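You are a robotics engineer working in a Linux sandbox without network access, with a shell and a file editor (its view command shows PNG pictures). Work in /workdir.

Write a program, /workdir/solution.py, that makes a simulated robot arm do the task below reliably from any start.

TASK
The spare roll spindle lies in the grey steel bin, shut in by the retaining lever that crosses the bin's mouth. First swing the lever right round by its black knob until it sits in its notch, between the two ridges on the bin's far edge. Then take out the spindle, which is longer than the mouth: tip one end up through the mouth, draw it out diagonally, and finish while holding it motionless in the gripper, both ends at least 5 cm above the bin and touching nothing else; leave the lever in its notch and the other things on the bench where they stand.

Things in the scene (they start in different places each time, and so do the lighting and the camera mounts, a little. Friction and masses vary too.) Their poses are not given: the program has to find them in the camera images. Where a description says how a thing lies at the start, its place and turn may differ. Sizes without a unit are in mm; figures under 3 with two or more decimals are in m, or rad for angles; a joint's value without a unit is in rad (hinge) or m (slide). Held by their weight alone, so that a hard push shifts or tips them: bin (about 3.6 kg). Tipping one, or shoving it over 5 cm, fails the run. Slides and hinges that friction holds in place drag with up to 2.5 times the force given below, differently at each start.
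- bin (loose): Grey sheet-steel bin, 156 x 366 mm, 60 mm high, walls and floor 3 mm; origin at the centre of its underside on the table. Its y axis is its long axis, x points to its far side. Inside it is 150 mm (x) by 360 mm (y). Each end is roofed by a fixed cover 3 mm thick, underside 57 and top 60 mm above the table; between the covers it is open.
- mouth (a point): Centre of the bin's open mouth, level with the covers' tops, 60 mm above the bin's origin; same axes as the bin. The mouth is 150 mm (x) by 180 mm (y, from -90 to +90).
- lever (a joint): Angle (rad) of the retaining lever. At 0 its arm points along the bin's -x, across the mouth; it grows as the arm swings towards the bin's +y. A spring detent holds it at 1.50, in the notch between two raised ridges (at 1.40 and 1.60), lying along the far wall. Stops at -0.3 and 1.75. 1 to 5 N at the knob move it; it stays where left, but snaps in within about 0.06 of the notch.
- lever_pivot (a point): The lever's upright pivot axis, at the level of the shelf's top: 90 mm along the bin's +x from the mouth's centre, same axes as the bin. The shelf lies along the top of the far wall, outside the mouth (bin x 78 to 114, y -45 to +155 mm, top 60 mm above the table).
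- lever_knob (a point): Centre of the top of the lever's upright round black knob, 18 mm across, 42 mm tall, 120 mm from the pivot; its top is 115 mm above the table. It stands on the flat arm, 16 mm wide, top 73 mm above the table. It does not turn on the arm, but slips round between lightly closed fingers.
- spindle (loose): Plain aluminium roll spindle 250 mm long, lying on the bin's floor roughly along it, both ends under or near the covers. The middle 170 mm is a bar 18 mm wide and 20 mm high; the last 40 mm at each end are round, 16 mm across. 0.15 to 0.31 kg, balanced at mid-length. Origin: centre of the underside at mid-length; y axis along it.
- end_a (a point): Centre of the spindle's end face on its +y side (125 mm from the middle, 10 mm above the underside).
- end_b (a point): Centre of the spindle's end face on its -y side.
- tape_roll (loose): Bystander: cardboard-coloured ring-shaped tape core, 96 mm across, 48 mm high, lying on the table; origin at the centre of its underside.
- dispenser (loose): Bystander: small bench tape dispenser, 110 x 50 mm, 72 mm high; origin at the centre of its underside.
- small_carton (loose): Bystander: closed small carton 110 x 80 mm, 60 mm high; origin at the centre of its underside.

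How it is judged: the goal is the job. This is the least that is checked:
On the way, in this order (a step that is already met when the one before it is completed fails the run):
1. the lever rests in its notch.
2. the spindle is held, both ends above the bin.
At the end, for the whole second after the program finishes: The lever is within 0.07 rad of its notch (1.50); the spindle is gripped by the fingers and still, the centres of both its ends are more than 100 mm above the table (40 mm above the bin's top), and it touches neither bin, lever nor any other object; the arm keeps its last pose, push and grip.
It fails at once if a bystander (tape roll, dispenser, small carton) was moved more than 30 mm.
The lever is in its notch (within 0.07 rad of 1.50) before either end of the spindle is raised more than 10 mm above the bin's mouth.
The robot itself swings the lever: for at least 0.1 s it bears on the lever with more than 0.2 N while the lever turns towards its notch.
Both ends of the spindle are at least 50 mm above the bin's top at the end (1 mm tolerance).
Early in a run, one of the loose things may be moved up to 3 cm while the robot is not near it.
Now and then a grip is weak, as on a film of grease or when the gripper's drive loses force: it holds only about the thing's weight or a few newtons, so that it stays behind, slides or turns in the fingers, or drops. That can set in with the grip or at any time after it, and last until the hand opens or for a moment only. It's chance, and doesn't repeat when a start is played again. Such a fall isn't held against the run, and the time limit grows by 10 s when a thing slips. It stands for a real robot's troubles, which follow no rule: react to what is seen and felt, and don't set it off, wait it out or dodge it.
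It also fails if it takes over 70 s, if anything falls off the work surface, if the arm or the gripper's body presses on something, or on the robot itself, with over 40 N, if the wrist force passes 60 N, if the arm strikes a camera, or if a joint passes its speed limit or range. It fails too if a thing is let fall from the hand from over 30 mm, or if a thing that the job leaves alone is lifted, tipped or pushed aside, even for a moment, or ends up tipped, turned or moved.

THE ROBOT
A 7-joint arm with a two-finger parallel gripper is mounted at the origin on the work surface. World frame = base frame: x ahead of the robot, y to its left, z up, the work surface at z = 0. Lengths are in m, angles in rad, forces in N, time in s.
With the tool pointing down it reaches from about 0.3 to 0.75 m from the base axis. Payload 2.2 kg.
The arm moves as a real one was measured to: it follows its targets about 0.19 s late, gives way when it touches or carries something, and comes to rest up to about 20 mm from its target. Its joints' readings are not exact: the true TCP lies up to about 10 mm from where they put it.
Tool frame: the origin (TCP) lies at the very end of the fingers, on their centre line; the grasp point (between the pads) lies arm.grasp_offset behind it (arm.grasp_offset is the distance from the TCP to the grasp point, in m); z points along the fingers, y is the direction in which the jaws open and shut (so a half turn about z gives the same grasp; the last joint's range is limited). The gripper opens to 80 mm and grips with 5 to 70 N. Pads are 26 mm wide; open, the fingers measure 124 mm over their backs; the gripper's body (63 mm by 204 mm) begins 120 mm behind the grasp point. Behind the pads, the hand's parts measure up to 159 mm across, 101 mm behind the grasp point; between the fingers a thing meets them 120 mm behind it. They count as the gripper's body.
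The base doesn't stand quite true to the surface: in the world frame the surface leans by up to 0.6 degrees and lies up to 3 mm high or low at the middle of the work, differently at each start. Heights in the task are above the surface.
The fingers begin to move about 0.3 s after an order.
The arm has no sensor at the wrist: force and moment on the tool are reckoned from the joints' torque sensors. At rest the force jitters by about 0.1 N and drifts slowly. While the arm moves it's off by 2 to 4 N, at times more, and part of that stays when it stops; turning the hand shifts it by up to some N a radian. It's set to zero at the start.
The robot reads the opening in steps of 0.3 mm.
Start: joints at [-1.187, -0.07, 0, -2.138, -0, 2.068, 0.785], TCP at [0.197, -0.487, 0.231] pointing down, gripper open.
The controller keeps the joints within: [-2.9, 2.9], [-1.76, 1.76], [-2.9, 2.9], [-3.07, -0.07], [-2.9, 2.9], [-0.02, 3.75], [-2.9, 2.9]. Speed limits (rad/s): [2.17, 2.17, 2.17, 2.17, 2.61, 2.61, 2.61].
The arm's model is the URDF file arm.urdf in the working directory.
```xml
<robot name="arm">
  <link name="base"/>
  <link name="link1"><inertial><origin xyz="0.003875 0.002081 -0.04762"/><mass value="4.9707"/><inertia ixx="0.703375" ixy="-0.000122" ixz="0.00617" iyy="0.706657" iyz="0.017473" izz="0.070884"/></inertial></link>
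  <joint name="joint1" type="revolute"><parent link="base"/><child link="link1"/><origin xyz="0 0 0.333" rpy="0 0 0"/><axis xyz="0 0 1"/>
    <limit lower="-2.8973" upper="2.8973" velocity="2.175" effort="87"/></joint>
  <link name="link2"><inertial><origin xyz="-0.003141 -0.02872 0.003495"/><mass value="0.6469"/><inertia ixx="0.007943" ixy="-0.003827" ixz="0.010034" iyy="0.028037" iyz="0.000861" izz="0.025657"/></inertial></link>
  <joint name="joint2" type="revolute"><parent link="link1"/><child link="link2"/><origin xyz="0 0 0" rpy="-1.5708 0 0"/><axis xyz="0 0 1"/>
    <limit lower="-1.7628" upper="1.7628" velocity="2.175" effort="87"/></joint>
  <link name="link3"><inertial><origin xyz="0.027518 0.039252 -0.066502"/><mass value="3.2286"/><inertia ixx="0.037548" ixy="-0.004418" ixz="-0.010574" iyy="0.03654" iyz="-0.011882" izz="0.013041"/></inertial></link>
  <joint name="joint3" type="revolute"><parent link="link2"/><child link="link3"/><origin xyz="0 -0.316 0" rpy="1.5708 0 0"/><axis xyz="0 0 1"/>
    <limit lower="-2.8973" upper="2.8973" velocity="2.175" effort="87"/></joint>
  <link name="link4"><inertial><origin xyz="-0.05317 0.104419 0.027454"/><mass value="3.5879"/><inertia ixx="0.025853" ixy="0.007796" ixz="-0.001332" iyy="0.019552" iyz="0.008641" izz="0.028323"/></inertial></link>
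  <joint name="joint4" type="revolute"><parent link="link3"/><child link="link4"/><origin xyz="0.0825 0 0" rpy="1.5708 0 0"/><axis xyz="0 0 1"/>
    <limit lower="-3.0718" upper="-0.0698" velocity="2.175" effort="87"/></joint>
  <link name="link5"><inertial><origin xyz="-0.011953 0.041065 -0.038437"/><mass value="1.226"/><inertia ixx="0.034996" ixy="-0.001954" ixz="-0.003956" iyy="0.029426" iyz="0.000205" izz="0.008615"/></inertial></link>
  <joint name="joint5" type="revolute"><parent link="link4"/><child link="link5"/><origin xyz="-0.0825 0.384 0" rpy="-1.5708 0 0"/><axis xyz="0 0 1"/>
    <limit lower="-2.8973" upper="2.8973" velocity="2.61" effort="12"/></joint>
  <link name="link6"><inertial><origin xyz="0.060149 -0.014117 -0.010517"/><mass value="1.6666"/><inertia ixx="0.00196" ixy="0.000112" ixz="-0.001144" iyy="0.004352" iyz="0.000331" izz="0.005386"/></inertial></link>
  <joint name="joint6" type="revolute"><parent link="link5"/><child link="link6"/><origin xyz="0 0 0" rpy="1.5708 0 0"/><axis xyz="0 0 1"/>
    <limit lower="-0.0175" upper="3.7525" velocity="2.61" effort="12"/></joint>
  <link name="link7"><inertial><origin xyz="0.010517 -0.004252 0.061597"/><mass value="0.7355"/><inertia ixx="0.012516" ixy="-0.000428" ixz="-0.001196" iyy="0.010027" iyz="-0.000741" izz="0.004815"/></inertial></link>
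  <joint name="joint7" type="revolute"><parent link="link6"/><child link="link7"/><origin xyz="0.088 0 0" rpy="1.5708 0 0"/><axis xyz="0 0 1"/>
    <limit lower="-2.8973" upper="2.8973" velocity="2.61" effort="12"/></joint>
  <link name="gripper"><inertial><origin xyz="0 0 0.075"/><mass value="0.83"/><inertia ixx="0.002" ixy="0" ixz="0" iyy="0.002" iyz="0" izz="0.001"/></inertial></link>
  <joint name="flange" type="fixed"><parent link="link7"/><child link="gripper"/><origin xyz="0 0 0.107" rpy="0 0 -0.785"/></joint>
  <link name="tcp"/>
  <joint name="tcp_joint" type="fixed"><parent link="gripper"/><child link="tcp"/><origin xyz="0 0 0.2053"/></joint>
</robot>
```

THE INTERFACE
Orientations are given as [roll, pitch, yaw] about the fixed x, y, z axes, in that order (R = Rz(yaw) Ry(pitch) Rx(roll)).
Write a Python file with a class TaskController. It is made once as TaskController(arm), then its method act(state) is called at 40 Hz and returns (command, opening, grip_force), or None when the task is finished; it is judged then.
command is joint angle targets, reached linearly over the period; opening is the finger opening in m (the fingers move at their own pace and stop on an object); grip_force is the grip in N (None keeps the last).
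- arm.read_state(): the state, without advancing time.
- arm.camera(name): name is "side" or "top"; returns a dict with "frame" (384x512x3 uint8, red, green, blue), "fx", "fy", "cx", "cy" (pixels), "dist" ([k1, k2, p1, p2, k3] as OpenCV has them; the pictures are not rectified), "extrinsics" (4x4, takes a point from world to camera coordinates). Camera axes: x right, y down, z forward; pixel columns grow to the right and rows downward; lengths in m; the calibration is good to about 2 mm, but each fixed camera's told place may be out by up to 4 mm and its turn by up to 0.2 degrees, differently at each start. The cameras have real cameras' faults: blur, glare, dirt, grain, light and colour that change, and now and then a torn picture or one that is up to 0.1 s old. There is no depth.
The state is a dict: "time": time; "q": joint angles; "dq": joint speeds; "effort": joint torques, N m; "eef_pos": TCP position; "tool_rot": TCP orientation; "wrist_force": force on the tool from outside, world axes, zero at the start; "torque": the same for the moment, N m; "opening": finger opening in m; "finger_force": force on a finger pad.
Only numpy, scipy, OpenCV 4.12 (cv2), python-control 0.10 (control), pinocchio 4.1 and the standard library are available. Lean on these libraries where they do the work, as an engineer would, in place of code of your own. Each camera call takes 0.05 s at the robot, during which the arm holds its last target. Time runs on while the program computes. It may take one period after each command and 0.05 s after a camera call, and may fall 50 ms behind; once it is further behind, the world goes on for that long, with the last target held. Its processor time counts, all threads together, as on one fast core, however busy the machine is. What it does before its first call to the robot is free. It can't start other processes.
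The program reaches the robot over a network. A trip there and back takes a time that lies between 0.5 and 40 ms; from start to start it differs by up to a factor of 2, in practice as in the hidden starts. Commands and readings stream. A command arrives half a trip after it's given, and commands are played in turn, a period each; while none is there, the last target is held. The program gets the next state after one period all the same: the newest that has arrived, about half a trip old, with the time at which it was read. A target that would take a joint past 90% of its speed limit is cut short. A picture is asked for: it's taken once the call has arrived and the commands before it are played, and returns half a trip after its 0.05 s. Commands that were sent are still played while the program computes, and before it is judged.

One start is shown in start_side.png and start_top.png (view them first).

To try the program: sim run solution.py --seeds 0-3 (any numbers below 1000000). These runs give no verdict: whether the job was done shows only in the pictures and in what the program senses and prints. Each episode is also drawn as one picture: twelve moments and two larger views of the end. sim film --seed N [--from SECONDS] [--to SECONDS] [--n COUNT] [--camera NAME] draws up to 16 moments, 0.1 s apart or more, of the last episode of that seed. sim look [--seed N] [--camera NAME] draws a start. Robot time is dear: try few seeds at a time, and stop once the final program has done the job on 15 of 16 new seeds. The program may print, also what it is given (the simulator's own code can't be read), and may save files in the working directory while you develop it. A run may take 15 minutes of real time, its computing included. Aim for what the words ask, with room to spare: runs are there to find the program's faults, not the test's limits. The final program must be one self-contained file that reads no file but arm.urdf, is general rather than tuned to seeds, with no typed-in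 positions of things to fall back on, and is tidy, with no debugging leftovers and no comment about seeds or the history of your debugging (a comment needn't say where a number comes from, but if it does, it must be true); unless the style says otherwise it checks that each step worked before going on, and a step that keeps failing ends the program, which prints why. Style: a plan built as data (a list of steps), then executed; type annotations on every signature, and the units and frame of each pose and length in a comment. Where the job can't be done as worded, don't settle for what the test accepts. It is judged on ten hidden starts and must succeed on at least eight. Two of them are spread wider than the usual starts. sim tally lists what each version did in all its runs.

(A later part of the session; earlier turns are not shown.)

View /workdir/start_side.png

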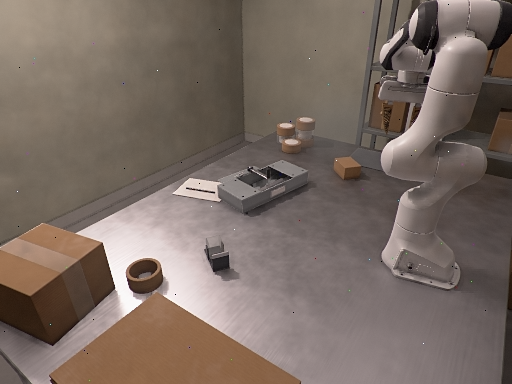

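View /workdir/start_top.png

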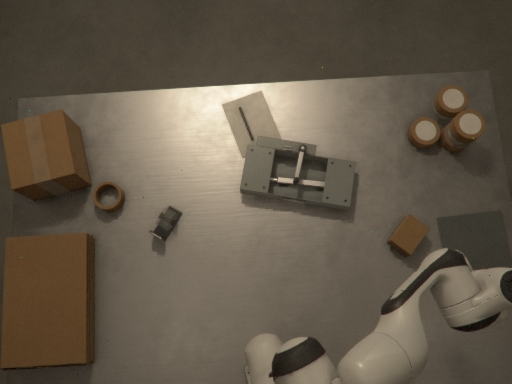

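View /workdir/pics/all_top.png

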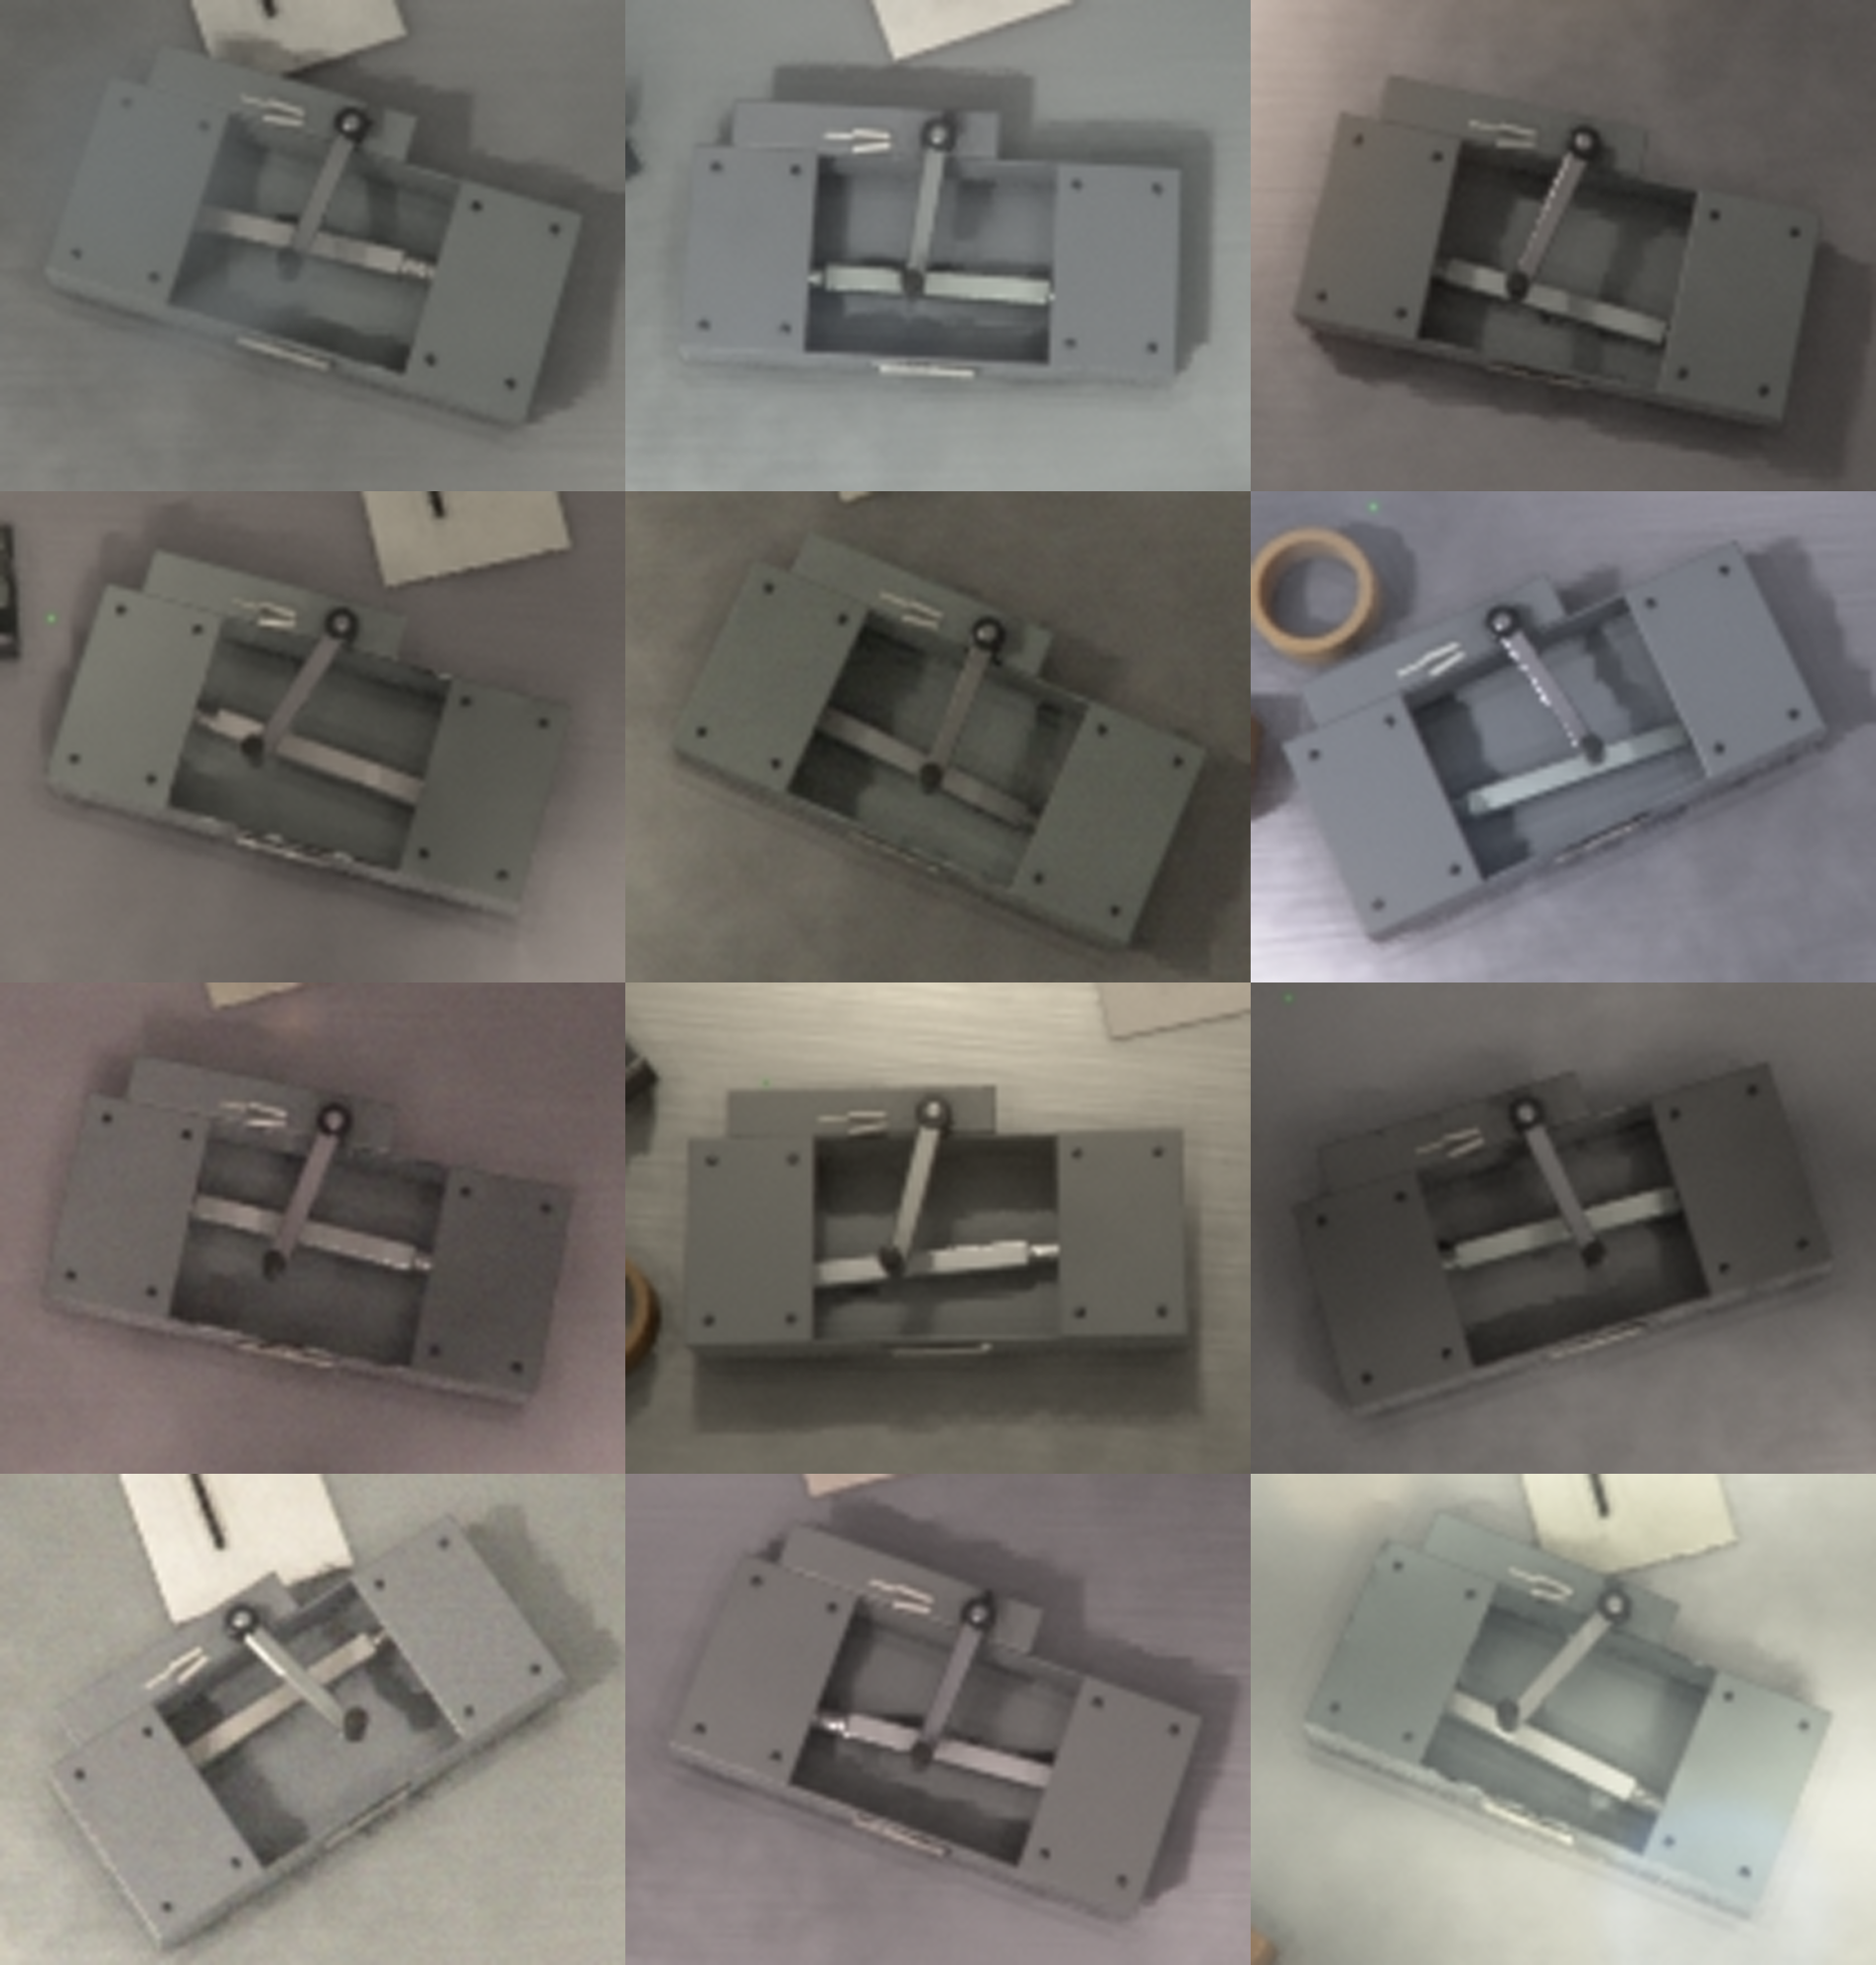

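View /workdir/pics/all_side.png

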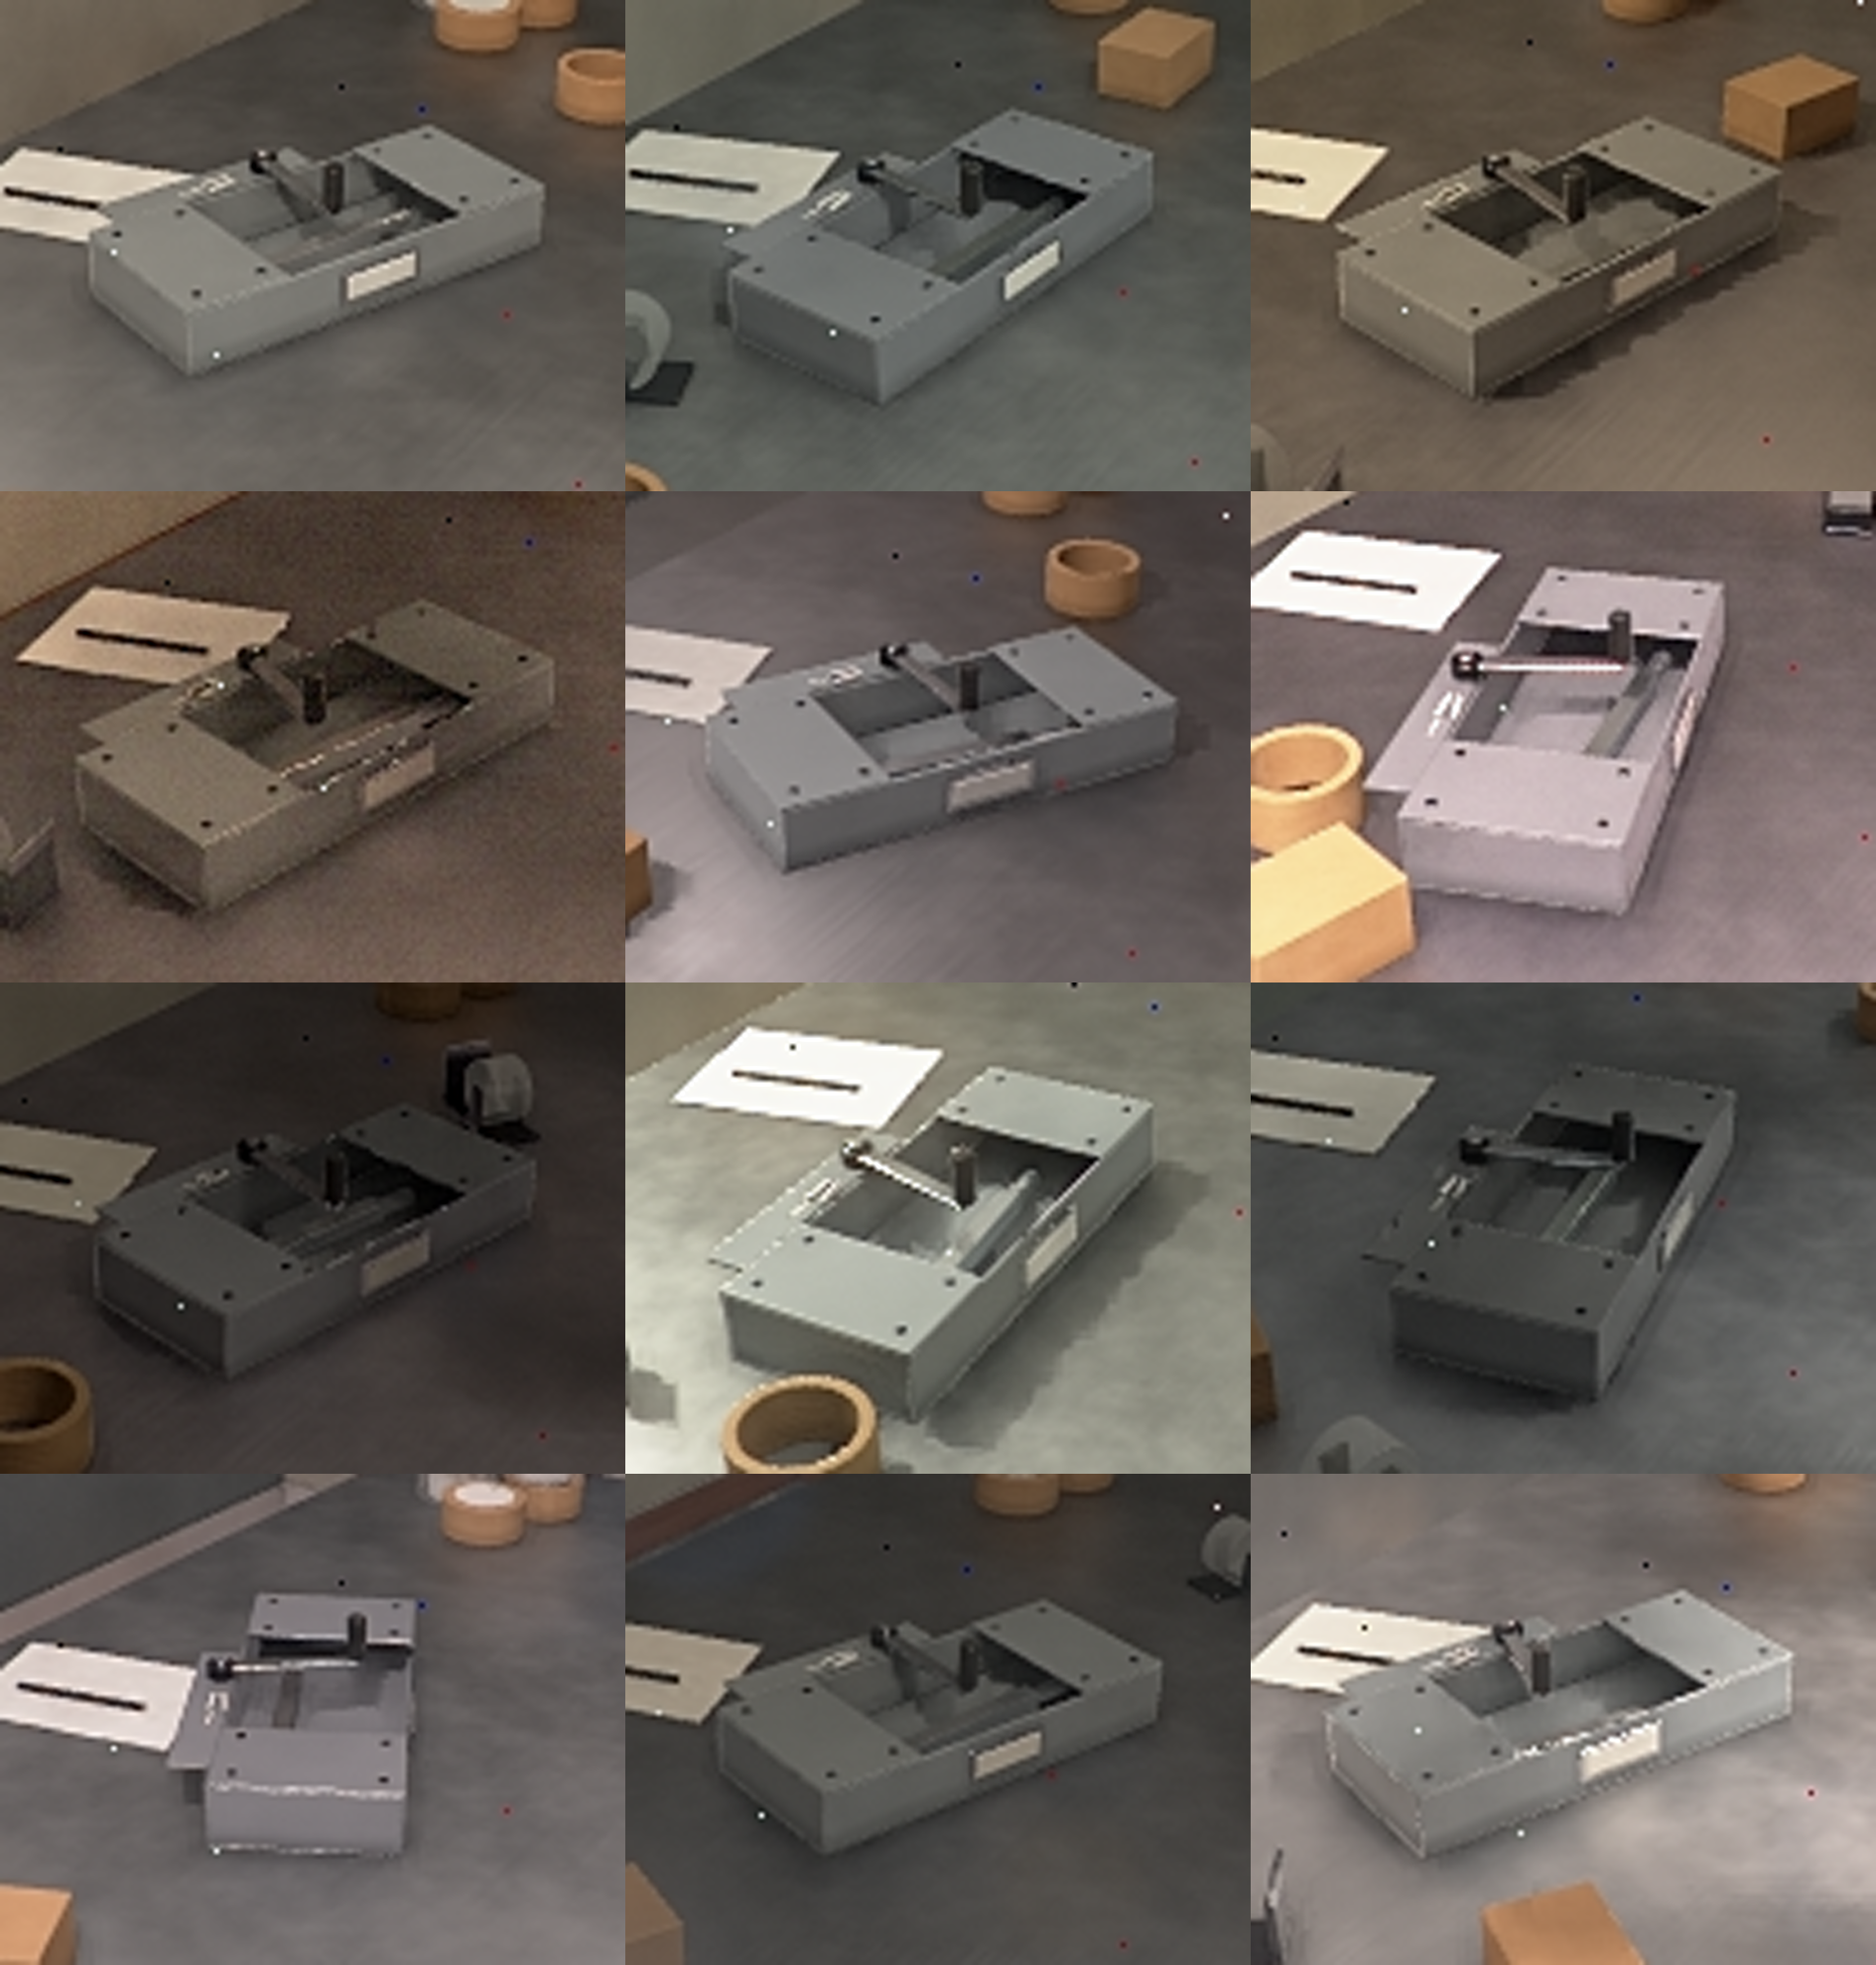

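```bash
cd /workdir; cat > v0.py <<'E'
import pickle,cv2,numpy as np,time
from scipy.optimize import least_squares
from scipy.ndimage import map_coordinates
D=[pickle.load(open(f'data/s{n}.pkl','rb')) for n in range(12)]
def proj(c,P):
    P=np.asarray(P,float);E=c['extrinsics'];p=P@E[:3,:3].T+E[:3,3]
    x,y=p[...,0]/p[...,2],p[...,1]/p[...,2];r=x*x+y*y;k1,k2,p1,p2,k3=c['dist'];f=1+r*(k1+r*(k2+r*k3))
    return np.stack([c['fx']*(x*f+2*p1*x*y+p2*(r+2*x*x))+c['cx'],c['fy']*(y*f+p1*(r+2*y*y)+2*p2*x*y)+c['cy']],-1)
def samp(im,uv): return map_coordinates(im,[uv[...,1],uv[...,0]],order=1,mode='nearest')
def W(b,P):
    c,s=np.cos(b[2]),np.sin(b[2]);return np.asarray(P)@np.array([[c,s,0],[-s,c,0],[0,0,1]])+[b[0],b[1],0]
SC=np.array([(x,y,.061) for x in(-.06,.06) for y in(-.165,-.105,.105,.165)])
B=[];out=[];L=[]
for d in D:
    c=d['top'][0];g=np.log(np.median([f['frame'] for f in d['top']],0).mean(2)+8).astype(np.float32)
    r=cv2.GaussianBlur(cv2.morphologyEx(cv2.GaussianBlur(g,(0,0),.6),cv2.MORPH_BLACKHAT,np.ones((5,5))),(0,0),.7)
    G=np.stack(np.meshgrid(np.arange(.3,.8,.004),np.arange(-.3,.3,.004),[0],indexing='ij'),-1)[:,:,0]
    best=(-1,)
    for a in np.arange(-.9,.9,.02):
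        s=sum(np.sqrt(np.minimum(samp(r,proj(c,G+p)),.1)) for p in W((0,0,a),SC))
        i=np.unravel_index(s.argmax(),s.shape)
        if s[i]>best[0]:best=(s[i],*G[i][:2],a)
    b=np.array(best[1:]);uv=[]
    dog=cv2.GaussianBlur(g,(0,0),2)-cv2.GaussianBlur(g,(0,0),.9)
    o=np.stack(np.meshgrid(*[np.arange(-2.5,2.5,.1)]*2),-1).reshape(-1,2)
    for u in proj(c,W(b,SC)):
        uv.append(u+o[map_coordinates(dog,(u+o).T[::-1],order=3).argmax()])
    uv=np.array(uv);f=least_squares(lambda b:(proj(c,W(b,SC))-uv).ravel(),b);b=f.x
    loc=least_squares(lambda p:(proj(c,W(b,np.c_[p.reshape(8,2),SC[:,2]]))-uv).ravel(),SC[:,:2].ravel()).x
    L.append(loc);B.append(b);print(b.round(3),f.fun.std().round(2))
    G=np.stack(np.meshgrid(np.arange(.13,-.1,-.001/1.5),np.arange(.2,-.2,-.001/1.5),[.023],indexing='ij'),-1)[:,:,0]
    im=samp(g,proj(c,W(b,G)));im=cv2.normalize(im,None,0,255,cv2.NORM_MINMAX).astype(np.uint8);im[195,::6]=255;im[::6,300]=255;out.append(im)
print((np.mean(L,0)*1000).round(1).reshape(8,2),np.std(L,0).max())
cv2.imwrite('pics/a.png',np.vstack([np.hstack(out[i:i+3]) for i in (0,3,6,9)]))
np.save('data/B.npy',B)
E
python v0.py
```

View /workdir/pics/a.png

```text
[ 0.568 -0.007 -0.318] 0.09
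[ 0.523  0.044 -0.087] 0.11
[ 0.471  0.005 -0.191] 0.08
[ 0.553  0.105 -0.199] 0.06
[ 0.493  0.002 -0.486] 0.07
[0.479 0.147 0.353] 0.07
[ 0.504 -0.018 -0.185] 0.09
[0.518 0.172 0.108] 0.1
[0.476 0.07  0.235] 0.07
[ 0.604 -0.038  0.543] 0.09
[ 0.505 -0.04  -0.324] 0.07
[ 0.573  0.042 -0.346] 0.09
[[ -60.  -165.1]
 [ -60.  -105.2]
 [ -59.9  105.1]
 [ -60.   164.9]
 [  59.9 -164.9]
 [  60.  -105.1]
 [  60.1  105.2]
 [  59.9  165.1]] 0.00034123443726008734
```

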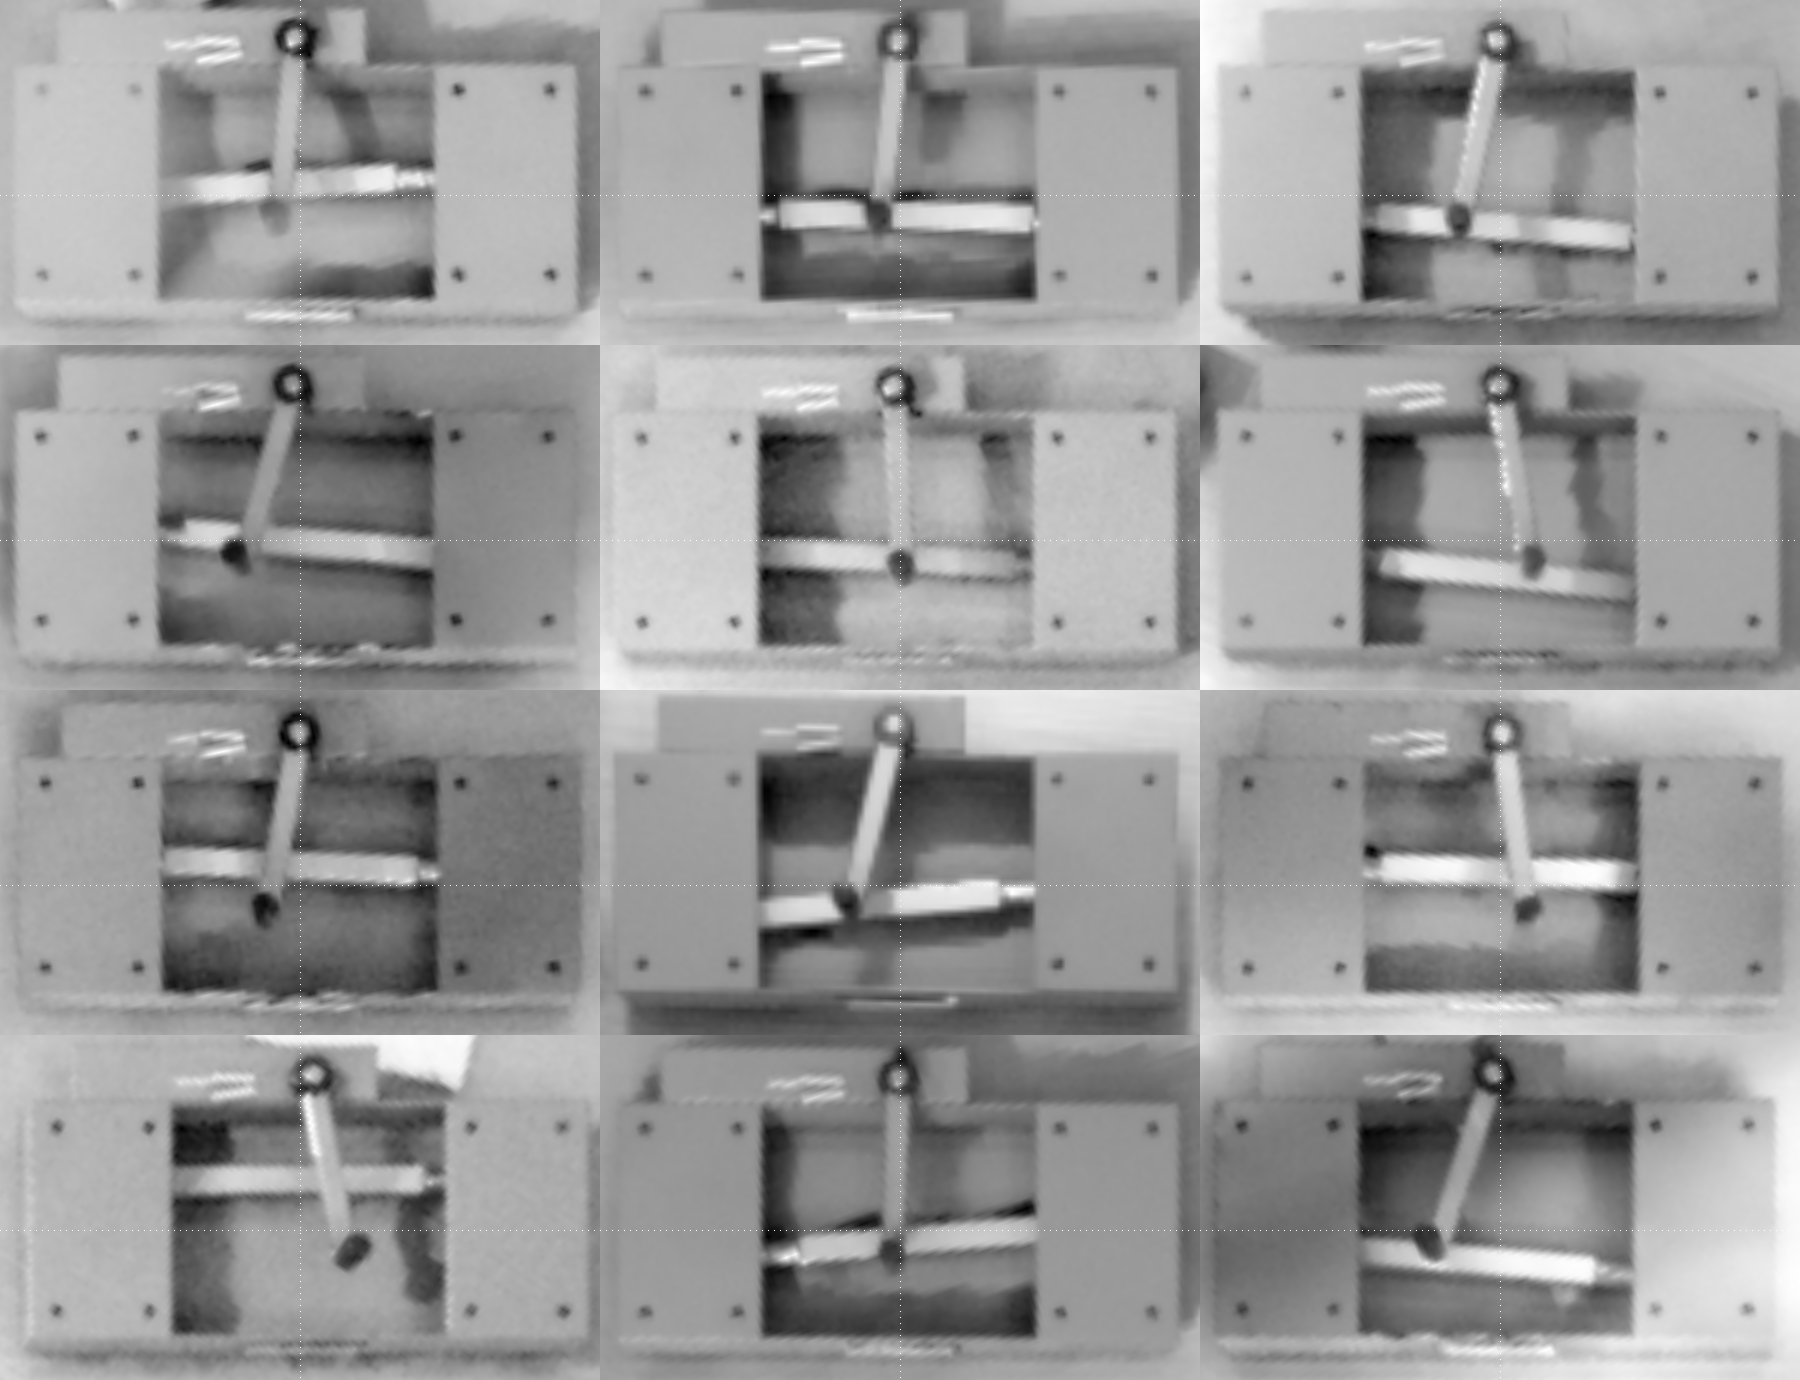

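```bash
cd /workdir; cat > probe2.py <<'E'
import pickle, numpy as np, pinocchio as pin
from scipy.spatial.transform import Rotation as Ro
class TaskController:
    def __init__(s, arm):
        s.arm=arm; s.m=pin.buildModelFromUrdf('arm.urdf'); s.d=s.m.createData(); s.f=s.m.getFrameId('tcp'); s.g=s.run(); s.log=[]; s.im=[]
    def ik(s,p,R):
        q=s.q.copy()
        for _ in range(5):
            J=pin.computeFrameJacobian(s.m,s.d,q,s.f,pin.LOCAL_WORLD_ALIGNED); pin.framesForwardKinematics(s.m,s.d,q);T=s.d.oMf[s.f]
            q+=np.linalg.pinv(J)@np.r_[p-T.translation,pin.log3(R@T.rotation.T)]
        return q
    def mv(s,x,T,lin=False):
        x0=s.x.copy();n=int(T*40)
        for i in range(1,n+1):
            u=i/n; u=u if lin else u**3*(10-15*u+6*u*u)
            s.x=x0+(np.array(x)-x0)*u; s.q=s.ik(s.x[:3],Ro.from_euler('xyz',[np.pi,0,s.x[3]]).as_matrix()); yield
    def run(s):
        s.q=s.st['q'].copy(); s.x=np.r_[s.st['eef_pos'],s.st['tool_rot'][2]]; s.o=.08; s.F=20
        yield from s.mv([.5,0,.2,1.57],3); yield from s.mv(s.x,1.5)
        for k in range(3):
            for sg in (1,-1):
                yield from s.mv(s.x+np.eye(4)[k]*.04*sg,1.6,True); yield from s.mv(s.x,.8)
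        s.o=0; yield from s.mv([.526,-.135,.1,1.57],2); yield from s.mv(s.x,.5); f0=s.st['wrist_force'][2]
        while s.st['wrist_force'][2]-f0<12 and s.x[2]>.02: yield from s.mv(s.x-[0,0,.0006,0],.026)
        yield from s.mv(s.x,.6)
        yield from s.mv([.526,-.135,.25,1.57],1.2)
        s.o=.08; yield from s.mv([.25,.55,.35,2.3],3)
        for o in(.08,.035,0):
            s.o=o; yield from s.mv(s.x,1.5); s.im.append((s.arm.camera('side'),s.st))
    def act(s, st):
        s.st=st
        try: next(s.g)
        except StopIteration:
            pickle.dump((s.log,s.im),open('/workdir/data/dyn.pkl','wb')); return None
        s.log.append((st,s.q.copy(),s.x.copy(),s.o)); return s.q,s.o,s.F
E
sim run probe2.py --seeds 0; python -c "import matplotlib; print(matplotlib.__version__)"
```

```text
seed 0: ran (34.45 s)
  peaks (forces smoothed over 0.04 s; joint_speed as a share of its limit): {'wrist_N': 14.8, 'joint_speed': 0.46}
seed 0 drawn, picture: /workdir/pics/film_13_0.png
1 run
3.11.2
```

```bash
cd /workdir; cat > p2.py <<'E'
import pickle,numpy as np,cv2,matplotlib.pyplot as plt
L,I=pickle.load(open('data/dyn.pkl','rb'))
g=lambda k:np.array([l[0][k] for l in L]);t=g('time');X=np.array([l[2] for l in L]);Q=np.array([l[1] for l in L])
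f,a=plt.subplots(6,figsize=(19,17),sharex=True)
a[0].plot(t,X[:,:3]);a[1].plot(t,(g('eef_pos')-X[:,:3])*1e3);a[1].set_ylim(-25,25);a[2].plot(t,g('q')-Q);a[2].set_ylim(-.04,.04);a[2].legend('1234567');a[3].plot(t,g('wrist_force'));a[4].plot(t,g('torque'));a[5].plot(t,g('opening'),t,[l[3] for l in L],t,g('finger_force')/200)
[x.grid() for x in a];plt.tight_layout();plt.savefig('pics/a.png')
cv2.imwrite('pics/b.png',np.hstack([cv2.resize(i[0]['frame'][40:300,110:330,::-1],None,fx=3,fy=3,interpolation=cv2.INTER_CUBIC) for i in I]))
E
python p2.py
```

View /workdir/pics/a.png

View /workdir/pics/b.png

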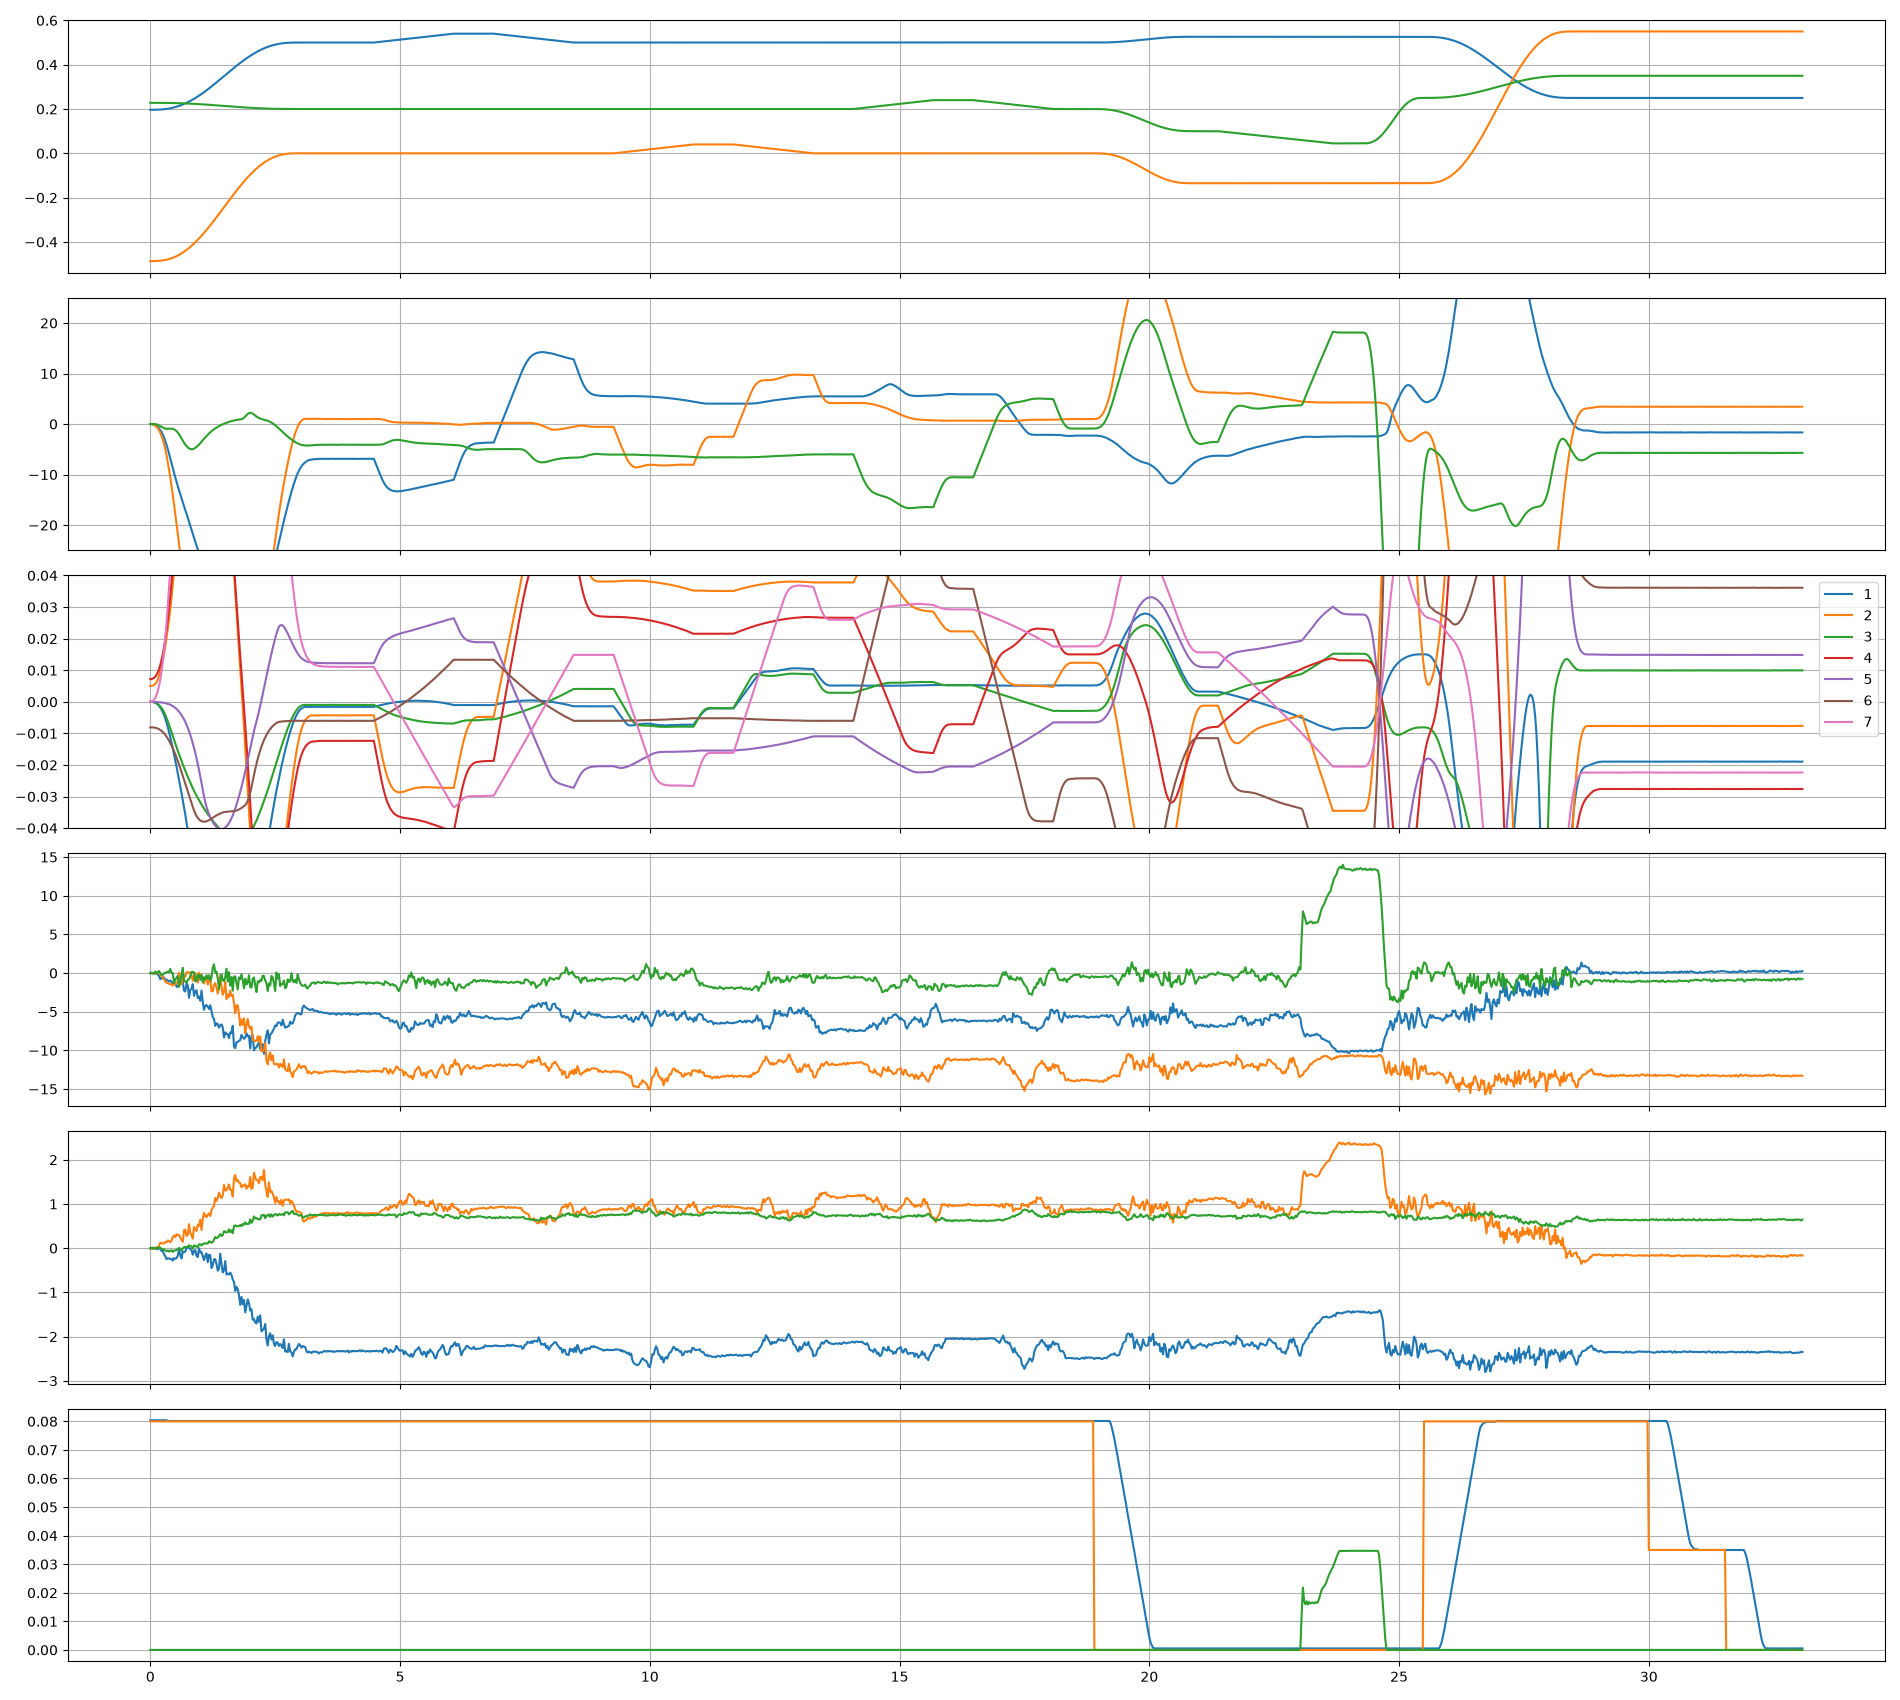

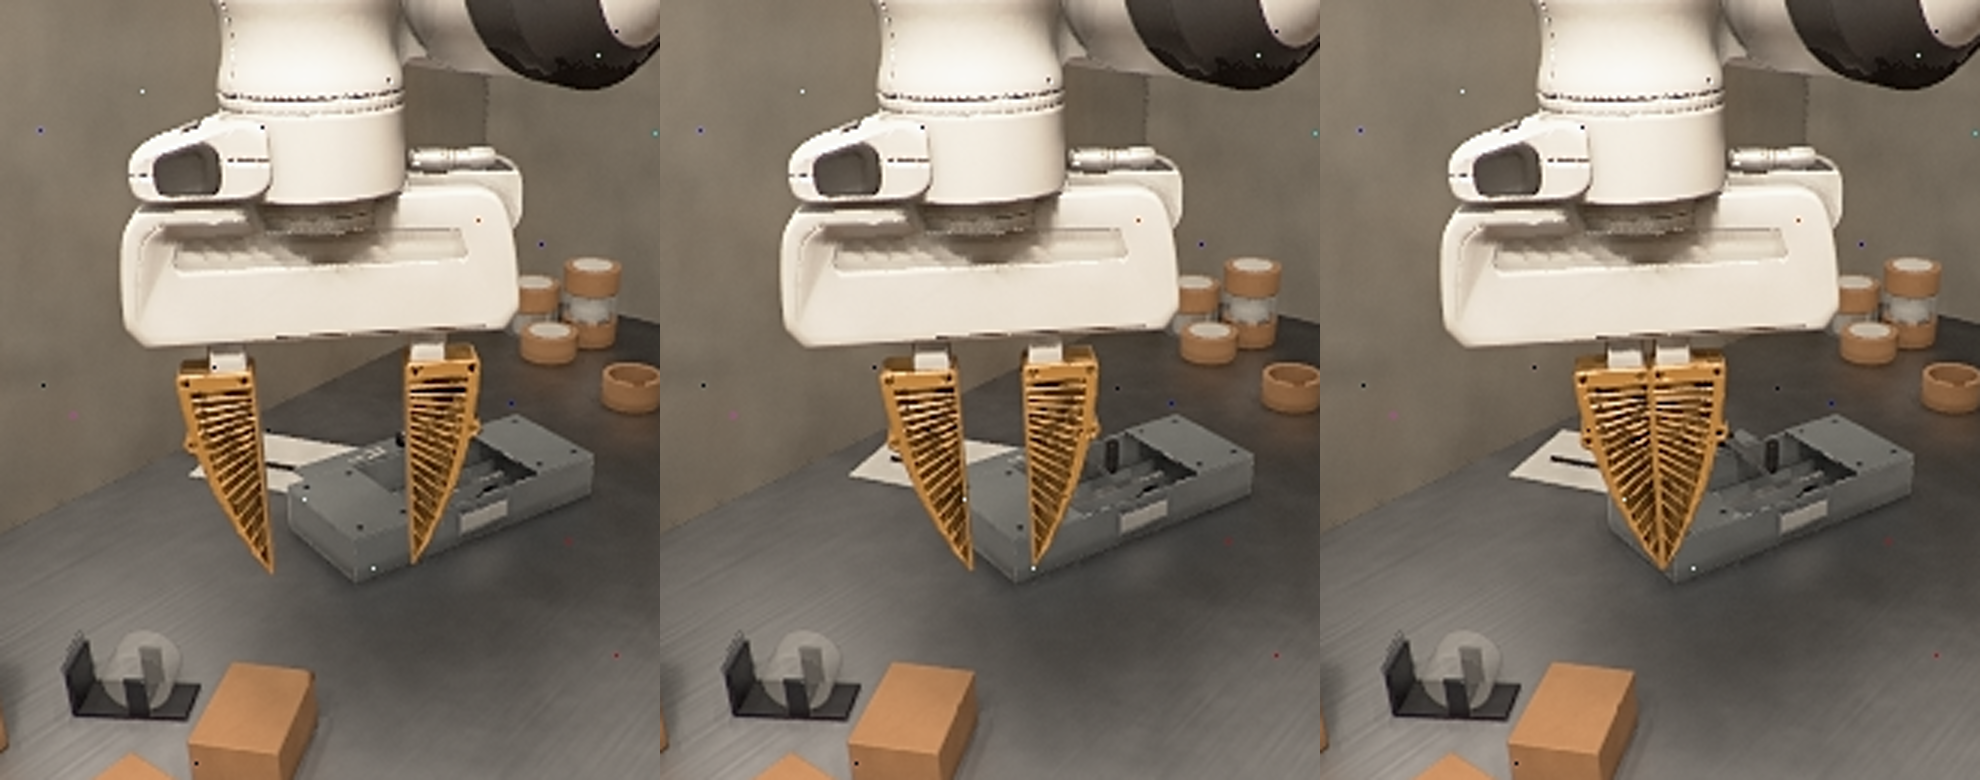

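```bash
cd /workdir; cat > plant.py <<'E'
import pickle,numpy as np,pinocchio as pin
m=pin.buildModelFromUrdf('arm.urdf');d=m.createData();fl=m.getFrameId('gripper');tcp=m.getFrameId('tcp')
KQ=np.array([40,30,50,25,35,25,10.]);DQ=np.array([4,6,5,5,3,2,1.])
def step(q,v,qd,p,dt):
    J=pin.computeFrameJacobian(m,d,q,fl,pin.LOCAL_WORLD_ALIGNED)
    K=np.diag(KQ)+J.T@(np.repeat([p[0]*100,p[1]*10],3)[:,None]*J);Dm=p[2]*(np.diag(DQ)+J.T@(np.repeat([37,2],3)[:,None]*J))
    M=pin.crba(m,d,q);M=np.triu(M)+np.triu(M,1).T+.1*np.eye(7);A=M+dt*Dm;b=M@v+dt*(K@(qd-q)+p[11:18]);fc=p[4:11]*dt;v=v.copy()
    for _ in range(4):
        for i in range(7):
            r=b[i]-A[i]@v+A[i,i]*v[i];v[i]=(max(r-fc[i],0)+min(r+fc[i],0))/A[i,i]
    return q+dt*v,v
if __name__=='__main__':
    from scipy.optimize import least_squares
    L,I=pickle.load(open('data/dyn.pkl','rb'));L=L[:900]
    t=np.array([l[0]['time'] for l in L]);Q=np.array([l[1] for l in L]);q0=np.array([l[0]['q'] for l in L]);print(np.unique(np.diff(t).round(4)))
    def res(p):
        q=q0[0];v=np.zeros(7);o=[];tt=np.arange(0,t[-1],.0125);U=np.array([np.interp(tt-p[3]/10,t,Q[:,j]) for j in range(7)]).T
        for u in U: o.append(q);q,v=step(q,v,u,p,.0125)
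        o=np.array(o);return (np.array([np.interp(t,tt,o[:,j]) for j in range(7)]).T-q0).ravel()
    f=least_squares(res,np.r_[6,1.5,1,.3,[1,1,1,1,.7,.7,.4],np.ones(7)*.05],diff_step=1e-2,max_nfev=15)
    print(f.x.round(2),f.fun.reshape(-1,7).std(0).round(4));np.save('data/plant.npy',f.x)
E
time python plant.py
```

```text
[0.025]
[ 4.23  1.83  1.21  0.9   0.73  1.04  0.68  0.93  0.73  0.88  0.5   0.09
  1.84  0.14 -0.78 -0.02 -0.03 -0.04] [0.0008 0.0012 0.0015 0.0011 0.0005 0.0007 0.0007]

real	0m26.799s
user	0m29.368s
sys	0m0.068s
```

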